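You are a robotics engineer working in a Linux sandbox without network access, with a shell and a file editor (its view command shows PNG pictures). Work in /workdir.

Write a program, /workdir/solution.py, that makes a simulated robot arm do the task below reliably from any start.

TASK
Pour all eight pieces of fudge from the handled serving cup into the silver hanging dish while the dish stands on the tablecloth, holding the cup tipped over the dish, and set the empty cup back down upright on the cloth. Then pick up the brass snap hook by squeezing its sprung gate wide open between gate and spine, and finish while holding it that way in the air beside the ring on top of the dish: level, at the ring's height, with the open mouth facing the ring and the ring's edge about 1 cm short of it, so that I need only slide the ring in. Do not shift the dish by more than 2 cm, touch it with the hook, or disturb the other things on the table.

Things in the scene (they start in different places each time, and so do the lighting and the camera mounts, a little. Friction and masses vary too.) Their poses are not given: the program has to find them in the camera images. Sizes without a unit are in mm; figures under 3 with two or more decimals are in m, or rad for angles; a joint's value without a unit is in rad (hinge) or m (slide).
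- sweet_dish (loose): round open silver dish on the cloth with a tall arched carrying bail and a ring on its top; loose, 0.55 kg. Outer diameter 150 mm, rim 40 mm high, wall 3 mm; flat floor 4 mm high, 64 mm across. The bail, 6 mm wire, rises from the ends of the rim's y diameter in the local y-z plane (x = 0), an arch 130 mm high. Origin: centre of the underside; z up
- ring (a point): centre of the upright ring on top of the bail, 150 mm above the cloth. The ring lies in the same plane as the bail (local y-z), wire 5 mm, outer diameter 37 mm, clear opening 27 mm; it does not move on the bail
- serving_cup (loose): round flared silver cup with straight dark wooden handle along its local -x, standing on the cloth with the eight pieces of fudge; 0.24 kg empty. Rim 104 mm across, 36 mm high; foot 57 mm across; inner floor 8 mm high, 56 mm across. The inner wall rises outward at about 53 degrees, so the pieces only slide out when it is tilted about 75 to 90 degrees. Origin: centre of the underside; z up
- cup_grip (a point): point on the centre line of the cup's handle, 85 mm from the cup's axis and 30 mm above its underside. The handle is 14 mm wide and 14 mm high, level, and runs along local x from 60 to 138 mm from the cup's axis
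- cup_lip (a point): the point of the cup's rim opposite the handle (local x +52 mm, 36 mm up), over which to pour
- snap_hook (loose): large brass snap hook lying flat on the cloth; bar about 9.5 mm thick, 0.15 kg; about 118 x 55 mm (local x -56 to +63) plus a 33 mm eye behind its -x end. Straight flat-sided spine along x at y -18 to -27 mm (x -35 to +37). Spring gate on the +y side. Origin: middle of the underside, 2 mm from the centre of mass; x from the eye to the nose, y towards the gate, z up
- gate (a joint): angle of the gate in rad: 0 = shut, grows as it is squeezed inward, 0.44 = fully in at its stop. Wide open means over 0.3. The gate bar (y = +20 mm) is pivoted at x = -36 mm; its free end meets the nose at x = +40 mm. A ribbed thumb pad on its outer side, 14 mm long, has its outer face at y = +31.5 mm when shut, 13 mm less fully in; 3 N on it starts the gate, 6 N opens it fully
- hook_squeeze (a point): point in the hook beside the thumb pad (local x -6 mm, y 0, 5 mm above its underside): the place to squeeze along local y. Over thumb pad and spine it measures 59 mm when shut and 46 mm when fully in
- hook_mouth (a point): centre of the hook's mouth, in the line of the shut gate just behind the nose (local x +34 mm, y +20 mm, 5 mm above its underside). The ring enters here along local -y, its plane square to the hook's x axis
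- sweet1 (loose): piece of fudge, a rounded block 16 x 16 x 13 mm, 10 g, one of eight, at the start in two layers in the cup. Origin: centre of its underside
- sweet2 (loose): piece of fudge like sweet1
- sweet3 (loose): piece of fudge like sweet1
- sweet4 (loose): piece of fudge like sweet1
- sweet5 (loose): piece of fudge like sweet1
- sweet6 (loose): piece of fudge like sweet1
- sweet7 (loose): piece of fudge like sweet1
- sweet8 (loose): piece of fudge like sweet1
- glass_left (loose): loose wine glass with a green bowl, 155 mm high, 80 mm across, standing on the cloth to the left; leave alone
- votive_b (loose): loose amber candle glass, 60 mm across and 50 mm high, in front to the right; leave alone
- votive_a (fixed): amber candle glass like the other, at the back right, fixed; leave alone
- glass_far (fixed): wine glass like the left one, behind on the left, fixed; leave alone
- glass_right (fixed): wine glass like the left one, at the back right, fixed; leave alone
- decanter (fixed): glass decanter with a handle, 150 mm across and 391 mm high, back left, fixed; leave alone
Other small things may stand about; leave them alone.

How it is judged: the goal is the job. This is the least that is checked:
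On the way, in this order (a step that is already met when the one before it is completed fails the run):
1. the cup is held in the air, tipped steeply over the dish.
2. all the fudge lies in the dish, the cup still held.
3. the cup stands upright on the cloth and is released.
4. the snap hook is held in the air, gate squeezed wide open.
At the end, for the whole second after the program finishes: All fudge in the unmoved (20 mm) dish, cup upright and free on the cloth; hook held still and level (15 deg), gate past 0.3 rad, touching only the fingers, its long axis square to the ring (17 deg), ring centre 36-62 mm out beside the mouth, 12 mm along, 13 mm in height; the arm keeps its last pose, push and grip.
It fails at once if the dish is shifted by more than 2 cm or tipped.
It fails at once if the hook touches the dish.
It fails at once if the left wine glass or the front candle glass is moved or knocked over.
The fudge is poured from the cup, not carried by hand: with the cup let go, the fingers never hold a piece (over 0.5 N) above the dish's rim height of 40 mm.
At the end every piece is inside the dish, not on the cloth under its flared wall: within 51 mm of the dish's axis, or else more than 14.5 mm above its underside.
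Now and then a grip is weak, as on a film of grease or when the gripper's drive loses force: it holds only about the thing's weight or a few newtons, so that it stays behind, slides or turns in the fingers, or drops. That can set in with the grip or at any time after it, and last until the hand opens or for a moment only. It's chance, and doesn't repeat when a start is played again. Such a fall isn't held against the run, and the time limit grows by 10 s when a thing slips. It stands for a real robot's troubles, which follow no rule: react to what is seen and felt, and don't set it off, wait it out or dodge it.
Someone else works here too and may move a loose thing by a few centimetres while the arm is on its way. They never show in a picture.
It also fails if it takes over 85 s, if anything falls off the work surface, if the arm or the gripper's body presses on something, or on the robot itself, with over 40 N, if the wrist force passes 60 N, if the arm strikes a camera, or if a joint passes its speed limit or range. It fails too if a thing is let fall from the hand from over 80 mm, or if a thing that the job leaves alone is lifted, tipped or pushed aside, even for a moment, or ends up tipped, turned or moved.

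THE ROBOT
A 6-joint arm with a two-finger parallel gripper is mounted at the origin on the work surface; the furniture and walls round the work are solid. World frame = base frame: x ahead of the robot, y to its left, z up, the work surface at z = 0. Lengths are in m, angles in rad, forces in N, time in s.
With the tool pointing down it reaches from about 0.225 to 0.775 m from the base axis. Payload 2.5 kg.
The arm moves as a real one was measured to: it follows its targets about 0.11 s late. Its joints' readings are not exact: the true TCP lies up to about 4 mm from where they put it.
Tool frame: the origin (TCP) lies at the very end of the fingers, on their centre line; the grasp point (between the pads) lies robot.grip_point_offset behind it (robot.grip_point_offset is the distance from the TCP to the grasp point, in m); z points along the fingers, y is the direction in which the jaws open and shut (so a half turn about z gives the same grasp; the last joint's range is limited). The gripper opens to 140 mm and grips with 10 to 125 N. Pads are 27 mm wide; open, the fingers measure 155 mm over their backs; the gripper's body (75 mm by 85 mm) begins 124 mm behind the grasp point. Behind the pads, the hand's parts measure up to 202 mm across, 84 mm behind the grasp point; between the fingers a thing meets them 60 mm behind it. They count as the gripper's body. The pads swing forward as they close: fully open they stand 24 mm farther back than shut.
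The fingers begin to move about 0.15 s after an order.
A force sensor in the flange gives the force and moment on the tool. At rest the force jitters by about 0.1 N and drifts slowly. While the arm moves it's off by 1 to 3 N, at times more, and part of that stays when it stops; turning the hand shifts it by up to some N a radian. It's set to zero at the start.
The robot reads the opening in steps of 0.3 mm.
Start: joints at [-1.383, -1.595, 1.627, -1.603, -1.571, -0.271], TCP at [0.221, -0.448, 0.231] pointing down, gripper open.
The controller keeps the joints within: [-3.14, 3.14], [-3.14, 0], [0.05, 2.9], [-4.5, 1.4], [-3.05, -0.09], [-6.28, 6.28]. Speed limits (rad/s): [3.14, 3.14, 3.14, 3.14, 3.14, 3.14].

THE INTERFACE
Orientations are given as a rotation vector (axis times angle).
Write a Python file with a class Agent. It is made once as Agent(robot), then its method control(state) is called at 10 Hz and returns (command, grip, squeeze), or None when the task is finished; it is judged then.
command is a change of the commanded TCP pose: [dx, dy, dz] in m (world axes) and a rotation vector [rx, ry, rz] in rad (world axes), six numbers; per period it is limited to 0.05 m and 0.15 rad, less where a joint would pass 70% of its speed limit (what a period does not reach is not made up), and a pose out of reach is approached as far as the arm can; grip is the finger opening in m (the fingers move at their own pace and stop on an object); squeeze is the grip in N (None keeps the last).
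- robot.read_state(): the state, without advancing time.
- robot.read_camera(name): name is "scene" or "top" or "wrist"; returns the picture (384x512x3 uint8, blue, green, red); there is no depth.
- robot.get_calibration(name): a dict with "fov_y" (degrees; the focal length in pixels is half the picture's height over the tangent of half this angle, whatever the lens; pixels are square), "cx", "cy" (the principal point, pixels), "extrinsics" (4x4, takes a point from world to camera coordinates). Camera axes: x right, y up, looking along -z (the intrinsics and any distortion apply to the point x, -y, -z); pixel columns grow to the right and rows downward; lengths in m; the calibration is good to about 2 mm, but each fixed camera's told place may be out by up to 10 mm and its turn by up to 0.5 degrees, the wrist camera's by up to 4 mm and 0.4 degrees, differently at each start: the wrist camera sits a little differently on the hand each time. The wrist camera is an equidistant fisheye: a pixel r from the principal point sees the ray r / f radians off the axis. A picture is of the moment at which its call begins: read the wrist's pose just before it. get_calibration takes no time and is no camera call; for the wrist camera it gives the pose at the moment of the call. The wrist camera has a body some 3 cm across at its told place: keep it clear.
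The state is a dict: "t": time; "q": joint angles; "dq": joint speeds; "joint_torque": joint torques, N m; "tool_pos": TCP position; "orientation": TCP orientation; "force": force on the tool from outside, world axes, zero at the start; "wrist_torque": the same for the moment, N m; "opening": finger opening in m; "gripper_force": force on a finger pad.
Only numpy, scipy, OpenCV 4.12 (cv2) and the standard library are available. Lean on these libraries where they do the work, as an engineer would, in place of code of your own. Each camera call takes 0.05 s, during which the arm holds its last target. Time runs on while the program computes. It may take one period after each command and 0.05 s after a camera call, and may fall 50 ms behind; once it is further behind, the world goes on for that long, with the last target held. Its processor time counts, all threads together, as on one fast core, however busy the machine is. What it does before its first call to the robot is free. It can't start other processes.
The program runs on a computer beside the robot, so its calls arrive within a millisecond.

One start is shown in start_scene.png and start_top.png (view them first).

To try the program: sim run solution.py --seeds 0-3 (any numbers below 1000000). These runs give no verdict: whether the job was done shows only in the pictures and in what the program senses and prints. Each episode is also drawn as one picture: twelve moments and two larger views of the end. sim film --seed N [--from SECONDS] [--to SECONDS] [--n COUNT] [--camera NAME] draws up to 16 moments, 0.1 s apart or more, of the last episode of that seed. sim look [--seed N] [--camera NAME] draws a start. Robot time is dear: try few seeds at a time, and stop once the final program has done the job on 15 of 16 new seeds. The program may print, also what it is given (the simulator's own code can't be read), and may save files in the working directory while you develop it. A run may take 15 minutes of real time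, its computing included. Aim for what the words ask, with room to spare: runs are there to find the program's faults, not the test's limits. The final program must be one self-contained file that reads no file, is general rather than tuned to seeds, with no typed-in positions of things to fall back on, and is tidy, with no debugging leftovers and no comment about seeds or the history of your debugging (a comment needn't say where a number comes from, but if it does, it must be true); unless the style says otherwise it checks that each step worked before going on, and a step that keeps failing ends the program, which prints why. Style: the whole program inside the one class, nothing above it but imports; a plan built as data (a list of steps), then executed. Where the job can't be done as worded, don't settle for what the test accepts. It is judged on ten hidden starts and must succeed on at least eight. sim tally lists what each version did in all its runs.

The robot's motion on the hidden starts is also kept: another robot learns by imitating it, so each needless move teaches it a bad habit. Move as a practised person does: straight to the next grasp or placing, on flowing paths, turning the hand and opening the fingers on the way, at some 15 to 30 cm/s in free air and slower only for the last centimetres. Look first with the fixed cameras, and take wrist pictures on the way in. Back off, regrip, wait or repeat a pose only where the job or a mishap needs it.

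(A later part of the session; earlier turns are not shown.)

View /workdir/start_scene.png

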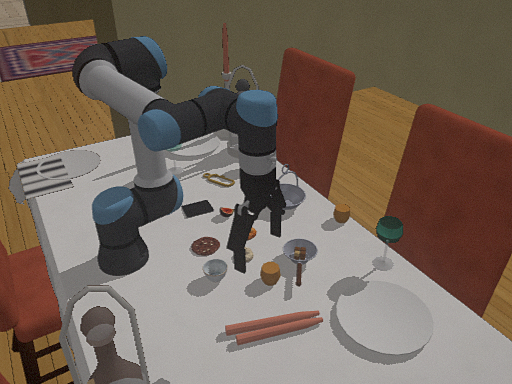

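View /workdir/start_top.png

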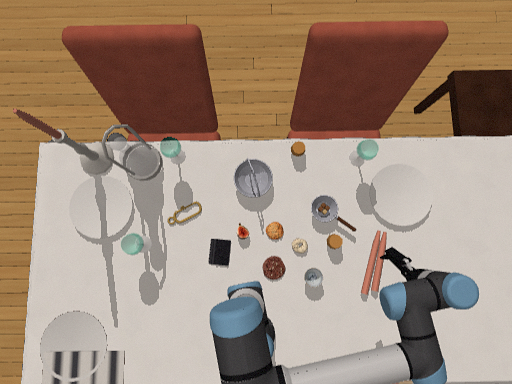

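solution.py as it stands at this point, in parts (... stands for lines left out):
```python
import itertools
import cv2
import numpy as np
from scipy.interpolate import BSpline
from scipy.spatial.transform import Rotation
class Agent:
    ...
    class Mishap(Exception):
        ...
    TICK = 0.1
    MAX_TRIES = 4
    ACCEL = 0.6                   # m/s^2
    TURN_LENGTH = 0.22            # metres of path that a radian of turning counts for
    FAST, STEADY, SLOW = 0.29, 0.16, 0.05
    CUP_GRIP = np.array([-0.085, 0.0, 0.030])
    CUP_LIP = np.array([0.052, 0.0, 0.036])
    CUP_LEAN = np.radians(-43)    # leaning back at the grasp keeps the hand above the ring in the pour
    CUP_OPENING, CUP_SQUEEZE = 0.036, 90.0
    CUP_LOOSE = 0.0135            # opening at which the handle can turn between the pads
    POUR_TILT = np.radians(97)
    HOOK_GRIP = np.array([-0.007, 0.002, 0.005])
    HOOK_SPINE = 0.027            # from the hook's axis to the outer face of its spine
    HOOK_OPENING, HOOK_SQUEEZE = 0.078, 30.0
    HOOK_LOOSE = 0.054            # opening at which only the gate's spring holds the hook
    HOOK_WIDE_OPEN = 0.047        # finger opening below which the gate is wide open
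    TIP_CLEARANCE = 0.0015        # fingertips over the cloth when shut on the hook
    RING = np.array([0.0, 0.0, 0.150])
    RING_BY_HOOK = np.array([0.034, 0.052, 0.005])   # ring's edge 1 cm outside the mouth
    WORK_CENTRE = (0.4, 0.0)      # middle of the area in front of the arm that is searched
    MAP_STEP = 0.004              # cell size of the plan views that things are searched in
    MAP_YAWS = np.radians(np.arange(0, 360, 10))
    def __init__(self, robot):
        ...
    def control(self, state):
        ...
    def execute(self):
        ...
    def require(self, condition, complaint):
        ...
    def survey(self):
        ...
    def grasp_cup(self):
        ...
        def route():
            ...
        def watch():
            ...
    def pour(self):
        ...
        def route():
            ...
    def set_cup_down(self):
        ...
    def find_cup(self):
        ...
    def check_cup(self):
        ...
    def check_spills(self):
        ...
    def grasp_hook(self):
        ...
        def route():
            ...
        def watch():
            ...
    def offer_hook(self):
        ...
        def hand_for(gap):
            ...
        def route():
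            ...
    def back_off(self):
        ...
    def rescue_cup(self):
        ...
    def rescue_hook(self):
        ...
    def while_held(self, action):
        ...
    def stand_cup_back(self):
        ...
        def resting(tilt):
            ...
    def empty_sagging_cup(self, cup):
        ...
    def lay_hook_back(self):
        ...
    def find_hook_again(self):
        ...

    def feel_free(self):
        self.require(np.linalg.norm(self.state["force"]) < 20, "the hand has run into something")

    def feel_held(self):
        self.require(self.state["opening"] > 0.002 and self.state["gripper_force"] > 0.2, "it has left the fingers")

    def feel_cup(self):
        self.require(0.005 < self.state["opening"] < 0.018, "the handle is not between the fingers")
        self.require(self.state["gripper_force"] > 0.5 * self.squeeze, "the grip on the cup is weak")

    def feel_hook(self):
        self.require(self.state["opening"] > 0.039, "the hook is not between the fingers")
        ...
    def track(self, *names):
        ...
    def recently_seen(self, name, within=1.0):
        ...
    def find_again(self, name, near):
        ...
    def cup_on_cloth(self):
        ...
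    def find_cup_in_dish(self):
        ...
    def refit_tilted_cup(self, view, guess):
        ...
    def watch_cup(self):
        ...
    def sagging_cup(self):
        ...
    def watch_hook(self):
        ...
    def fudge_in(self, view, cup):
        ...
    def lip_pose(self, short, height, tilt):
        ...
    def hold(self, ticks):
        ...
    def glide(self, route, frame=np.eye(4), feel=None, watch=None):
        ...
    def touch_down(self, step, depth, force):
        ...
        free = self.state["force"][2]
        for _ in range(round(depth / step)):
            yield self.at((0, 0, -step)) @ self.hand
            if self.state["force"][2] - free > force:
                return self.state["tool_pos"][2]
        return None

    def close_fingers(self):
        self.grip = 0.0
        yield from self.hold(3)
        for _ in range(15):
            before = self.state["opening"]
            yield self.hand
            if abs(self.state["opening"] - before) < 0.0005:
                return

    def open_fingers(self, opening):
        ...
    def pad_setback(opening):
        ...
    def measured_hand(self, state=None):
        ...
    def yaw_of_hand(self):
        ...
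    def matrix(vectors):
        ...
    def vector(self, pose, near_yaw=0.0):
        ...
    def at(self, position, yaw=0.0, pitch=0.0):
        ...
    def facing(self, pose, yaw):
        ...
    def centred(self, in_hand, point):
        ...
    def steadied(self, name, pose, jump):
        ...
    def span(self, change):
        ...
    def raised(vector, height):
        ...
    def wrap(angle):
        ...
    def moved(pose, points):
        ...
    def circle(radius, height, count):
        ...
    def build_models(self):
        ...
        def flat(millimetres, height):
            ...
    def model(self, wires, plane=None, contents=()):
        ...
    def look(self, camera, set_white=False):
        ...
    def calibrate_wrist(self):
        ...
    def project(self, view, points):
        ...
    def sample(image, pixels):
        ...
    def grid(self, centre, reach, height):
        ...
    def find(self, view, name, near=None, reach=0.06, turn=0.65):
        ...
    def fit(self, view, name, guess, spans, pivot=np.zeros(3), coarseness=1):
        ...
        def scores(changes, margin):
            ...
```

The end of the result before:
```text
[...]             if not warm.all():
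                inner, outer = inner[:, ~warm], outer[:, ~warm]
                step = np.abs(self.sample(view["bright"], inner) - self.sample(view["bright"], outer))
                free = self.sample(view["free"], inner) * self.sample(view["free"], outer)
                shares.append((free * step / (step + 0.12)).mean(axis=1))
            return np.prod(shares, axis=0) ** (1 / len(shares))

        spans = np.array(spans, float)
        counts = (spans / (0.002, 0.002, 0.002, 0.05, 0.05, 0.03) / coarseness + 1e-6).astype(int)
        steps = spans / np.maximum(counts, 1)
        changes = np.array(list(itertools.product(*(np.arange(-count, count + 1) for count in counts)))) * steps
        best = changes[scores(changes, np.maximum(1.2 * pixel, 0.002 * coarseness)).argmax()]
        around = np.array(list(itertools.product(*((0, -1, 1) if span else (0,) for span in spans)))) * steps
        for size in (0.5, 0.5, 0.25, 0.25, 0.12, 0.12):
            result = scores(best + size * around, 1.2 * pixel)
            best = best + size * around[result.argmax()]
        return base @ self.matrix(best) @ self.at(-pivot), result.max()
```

```bash
cd /workdir && grep -n -A22 "def feel_cup" solution.py; grep -n -A14 "def close_fingers" solution.py; grep -rh -i "upsets" /tmp/bash_jobs.*/*/stdout | grep -v "^.*grep" | sed 's/.*upsets/upsets/' | grep -v -E "^upsets: \['snap_hook was moved [0-9]+ mm at [0-9.]+ s'\]$" | sort | uniq | head -20; sim tally | head -20
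for s in $(seq 200 215); do t=15.2; [ $s = 215 ] && t=18.0; sim film --seed $s --from $t --to $(python3 -c "print($t+0.6)") --n 2 --camera wrist; done
```

```text
386:    def feel_cup(self):
387-        self.require(0.005 < self.state["opening"] < 0.018, "the handle is not between the fingers")
388-        self.require(self.state["gripper_force"] > 0.5 * self.squeeze, "the grip on the cup is weak")
389-
390-    def feel_hook(self):
391-        self.require(self.state["opening"] > 0.039, "the hook is not between the fingers")
392-        self.require(self.state["opening"] < self.HOOK_WIDE_OPEN, "the gate is not squeezed wide open")
393-        self.require(self.state["gripper_force"] > 0.4 * self.squeeze, "the grip on the hook is weak")
394-
395-    def track(self, *names):
396-        view = self.look("wrist")
397-        for name in names:
398-            self.find(view, name, self.things[name])
399-        return view
400-
401-    def recently_seen(self, name, within=1.0):
402-        return self.state["t"] - self.seen_at.get(name, -np.inf) < within
403-
404-    def find_again(self, name, near):
405-        view = self.look("wrist")
406-        return self.find(view, name, near) or self.find(view, name, near, reach=0.2, turn=np.pi)
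407-
408-    def cup_on_cloth(self):
517:    def close_fingers(self):
518-        self.grip = 0.0
519-        yield from self.hold(3)
520-        for _ in range(15):
521-            before = self.state["opening"]
522-            yield self.hand
523-            if abs(self.state["opening"] - before) < 0.0005:
524-                return
525-
526-    def open_fingers(self, opening):
527-        self.grip = opening
528-        for _ in range(10):
529-            yield self.hand
530-            if self.state["opening"] > opening - 0.008:
531-                return
versions 1-16: 32 runs
version 17, dev.py: 1 runs, on seeds 27; peak wrist force 13 N, highest fall 42 mm, largest shift of a thing to be left alone 0 mm
version 18, dev.py: 1 runs, on seeds 26; peak wrist force 12 N, highest fall 40 mm, largest shift of a thing to be left alone 0 mm
version 19, dev.py: 1 runs, on seeds 28; peak wrist force 14 N, highest fall 50 mm, largest shift of a thing to be left alone 0 mm
version 20, dev.py: 8 runs, on seeds 100-107; peak wrist force 14 N, highest fall 46 mm, largest shift of a thing to be left alone 0 mm
version 21, dev.py: 1 runs, on seeds 29; peak wrist force 44 N, highest fall 28 mm, largest shift of a thing to be left alone 0 mm
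version 22, dev.py: 1 runs, on seeds 30; peak wrist force 47 N, highest fall 33 mm, largest shift of a thing to be left alone 0 mm
version 23, dev.py: 1 runs, on seeds 31; peak wrist force 5 N, highest fall 32 mm, largest shift of a thing to be left alone 2 mm
version 24, dev.py: 1 runs, on seeds 29; peak wrist force 15 N, highest fall 40 mm, largest shift of a thing to be left alone 0 mm
version 25, dev.py: 1 runs, on seeds 30; peak wrist force 12 N, highest fall 34 mm, largest shift of a thing to be left alone 0 mm
version 26, dev.py: 1 runs, on seeds 31; peak wrist force 18 N, highest fall 57 mm, largest shift of a thing to be left alone 96 mm
version 27, dev.py: 1 runs, on seeds 31; peak wrist force 14 N, highest fall 30 mm, largest shift of a thing to be left alone 4 mm
version 28, solution.py as it stands: 16 runs, on seeds 200-215; peak wrist force 19 N, highest fall 44 mm, largest shift of a thing to be left alone 0 mm
picture: /workdir/pics/part_4_200.png
picture: /workdir/pics/part_5_201.png
picture: /workdir/pics/part_6_202.png
picture: /workdir/pics/part_7_203.png
picture: /workdir/pics/part_8_204.png
picture: /workdir/pics/part_9_205.png
picture: /workdir/pics/part_10_206.png
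picture: /workdir/pics/part_11_207.png
picture: /workdir/pics/part_12_208.png
picture: /workdir/pics/part_13_209.png
picture: /workdir/pics/part_14_210.png
picture: /workdir/pics/part_15_211.png
picture: /workdir/pics/part_16_212.png
picture: /workdir/pics/part_17_213.png
picture: /workdir/pics/part_18_214.png
picture: /workdir/pics/part_19_215.png
```

```bash
cd /workdir && python3 -c "
import cv2,numpy as np
ims=[cv2.imread(f'pics/part_{s-196}_{s}.png') for s in range(200,216)]
print(ims[0].shape)
ims=[cv2.resize(i,(500,int(500*i.shape[0]/i.shape[1]))) for i in ims]
cv2.imwrite('pics/m1.png',np.vstack([np.hstack(ims[i:i+4]) for i in range(0,16,4)]))
"
```

View /workdir/pics/m1.png

```text
(450, 1200, 3)
```

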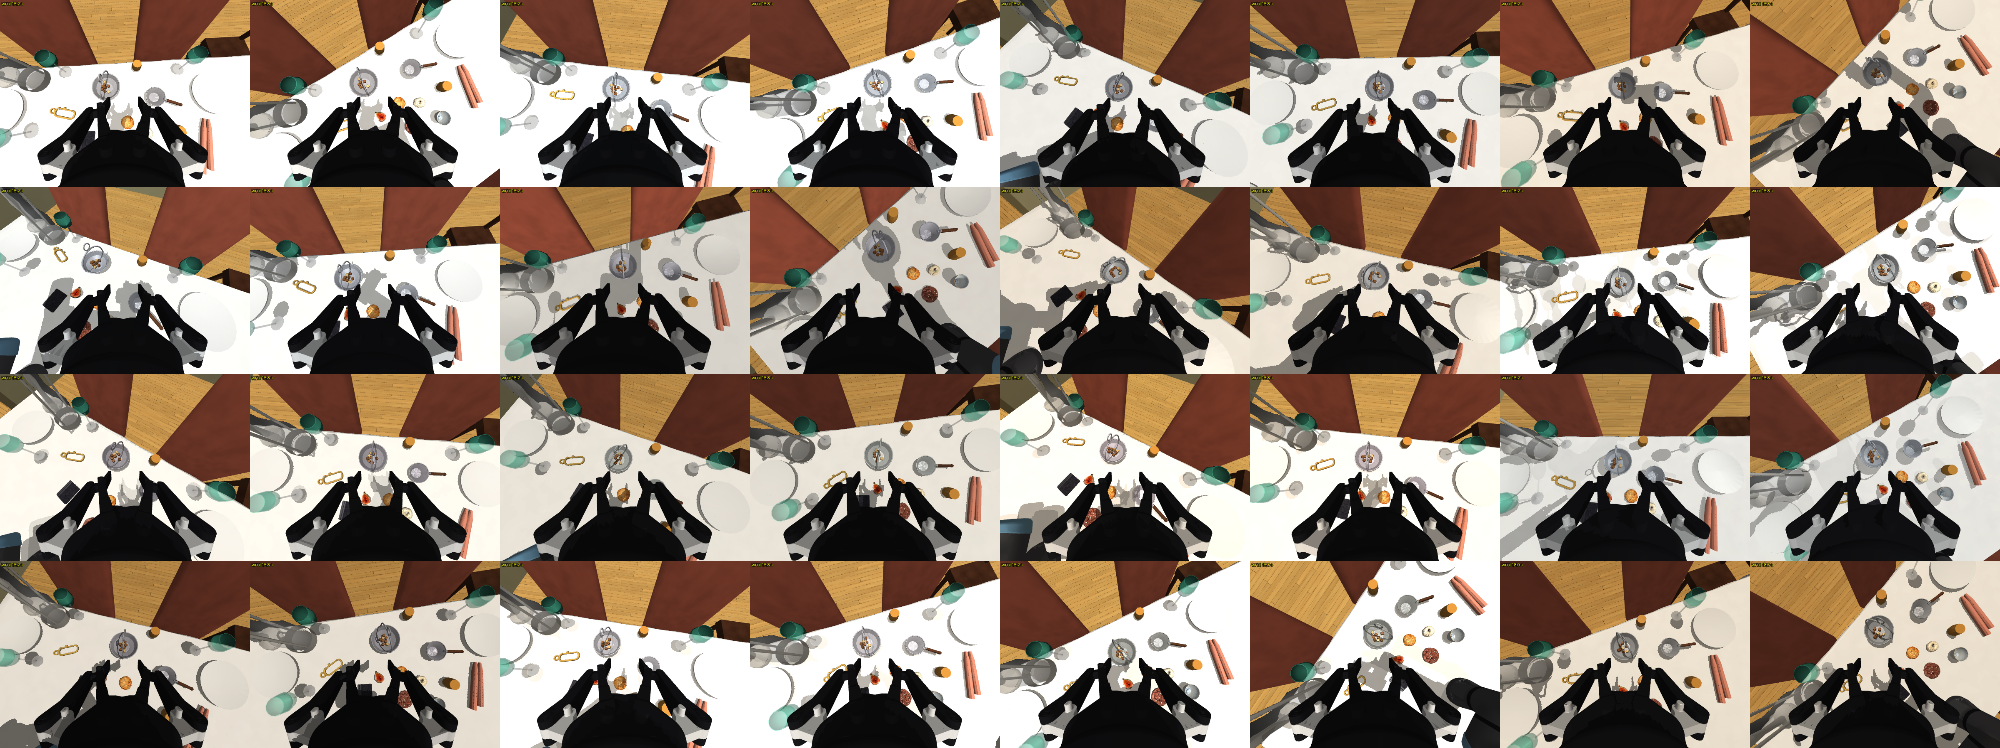

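```bash
cd /workdir && python3 -c "
import cv2,numpy as np
c=[(363,83),(872,83),(1379,87),(1877,72),(346,276),(877,245),(1372,276),(1884,270),(372,456),(877,456),(1368,456),(1872,455),(383,638),(868,641),(1378,633),(1879,629)]
out=[]
for k,(x,y) in enumerate(c):
    s=200+k; i=cv2.imread(f'pics/part_{s-196}_{s}.png')
    X=int((x-500*(k%4))*2.4);Y=int((y-187*(k//4))*2.4)
    o=cv2.resize(i[Y-45:Y+45,X-45:X+45],(400,400),interpolation=cv2.INTER_CUBIC);cv2.putText(o,str(s),(5,25),0,.8,(0,0,255),2);out.append(o)
cv2.imwrite('pics/m1.png',np.vstack([np.hstack(out[i:i+4]) for i in range(0,16,4)]))
"
```

View /workdir/pics/m1.png

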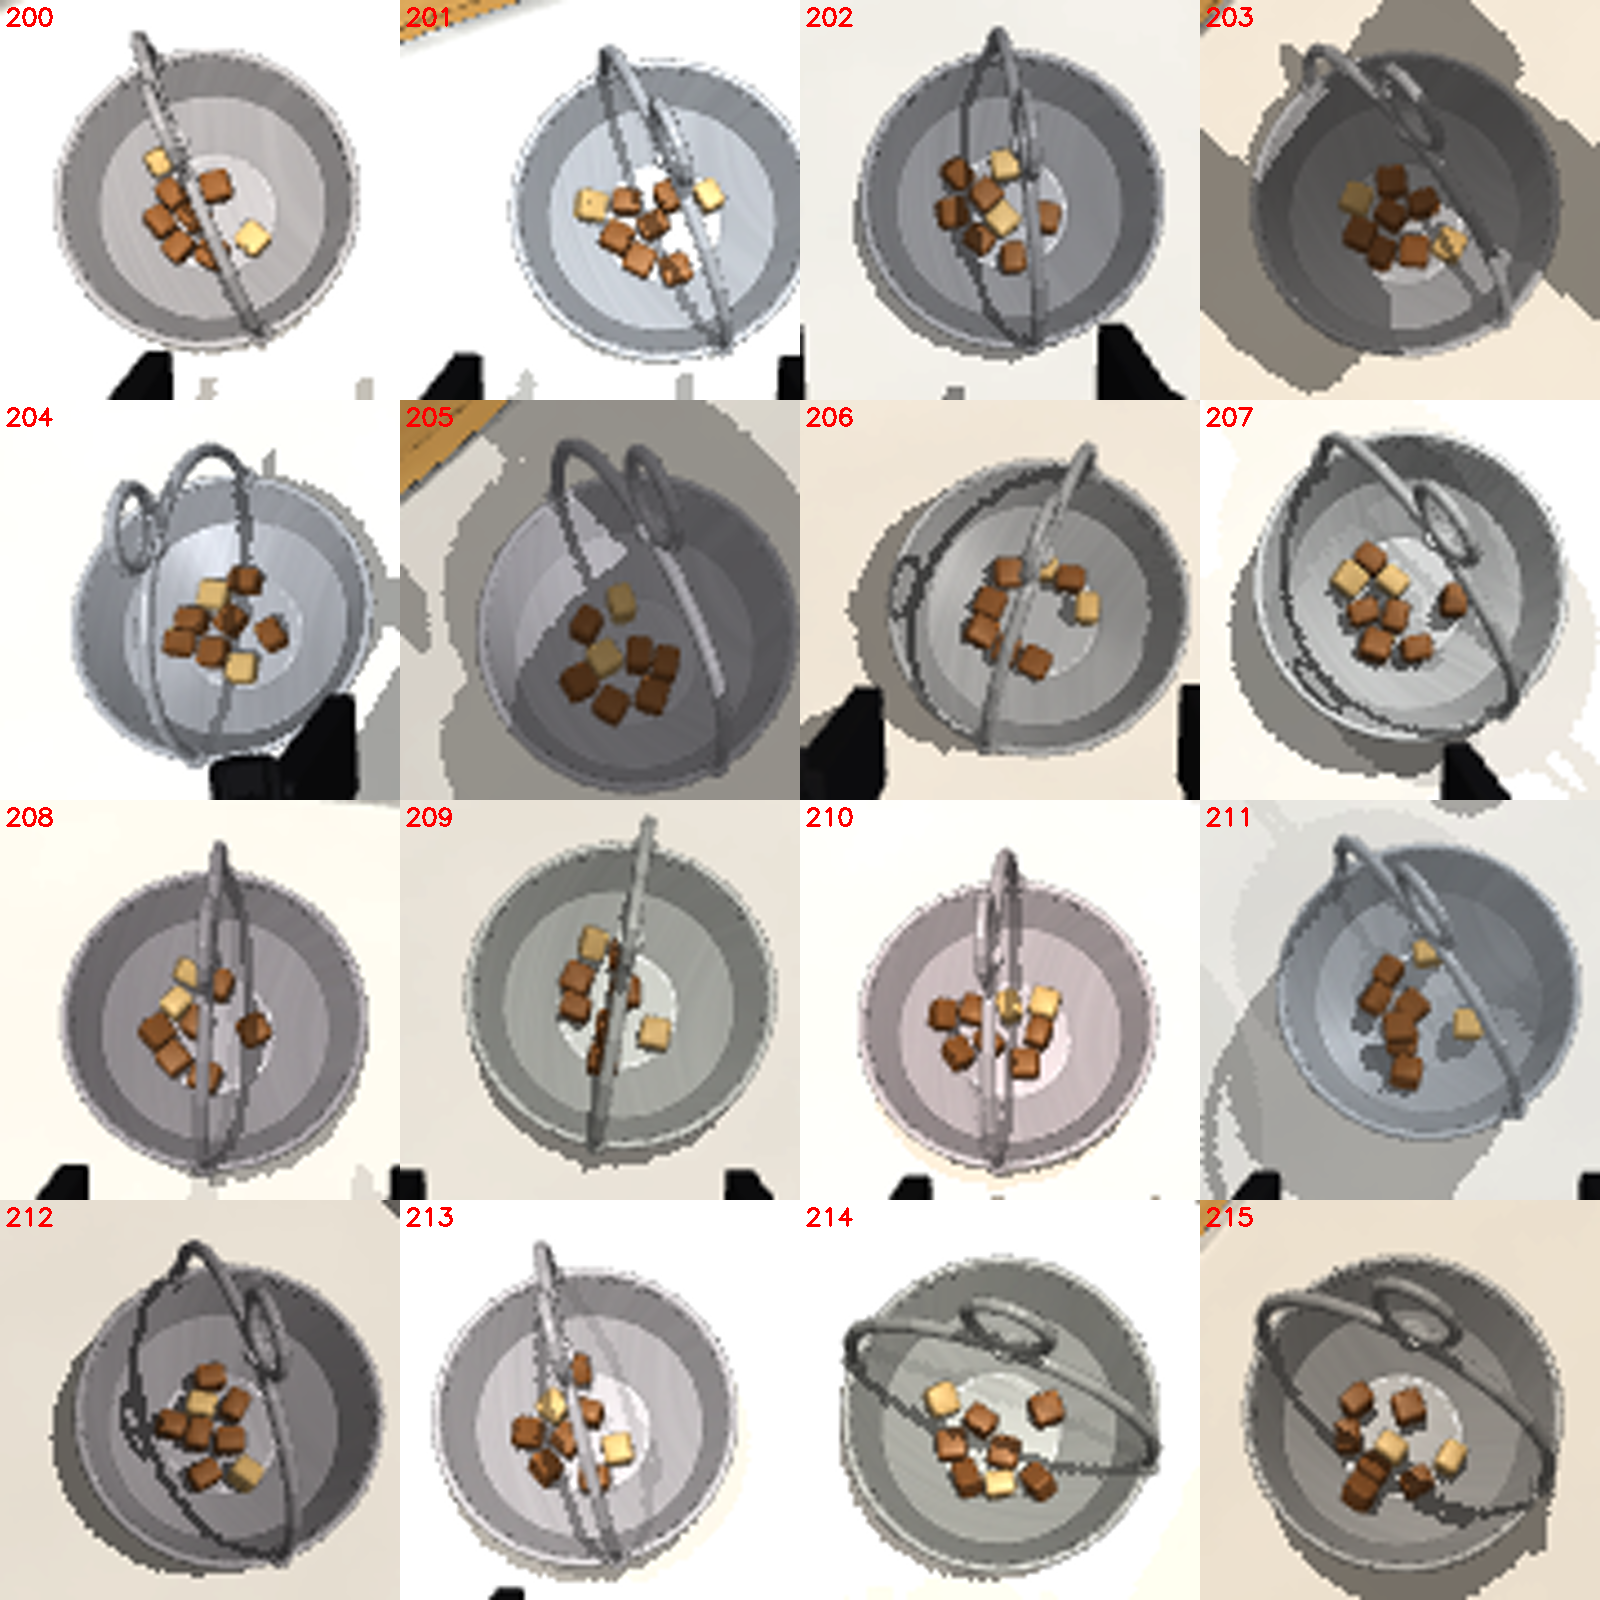

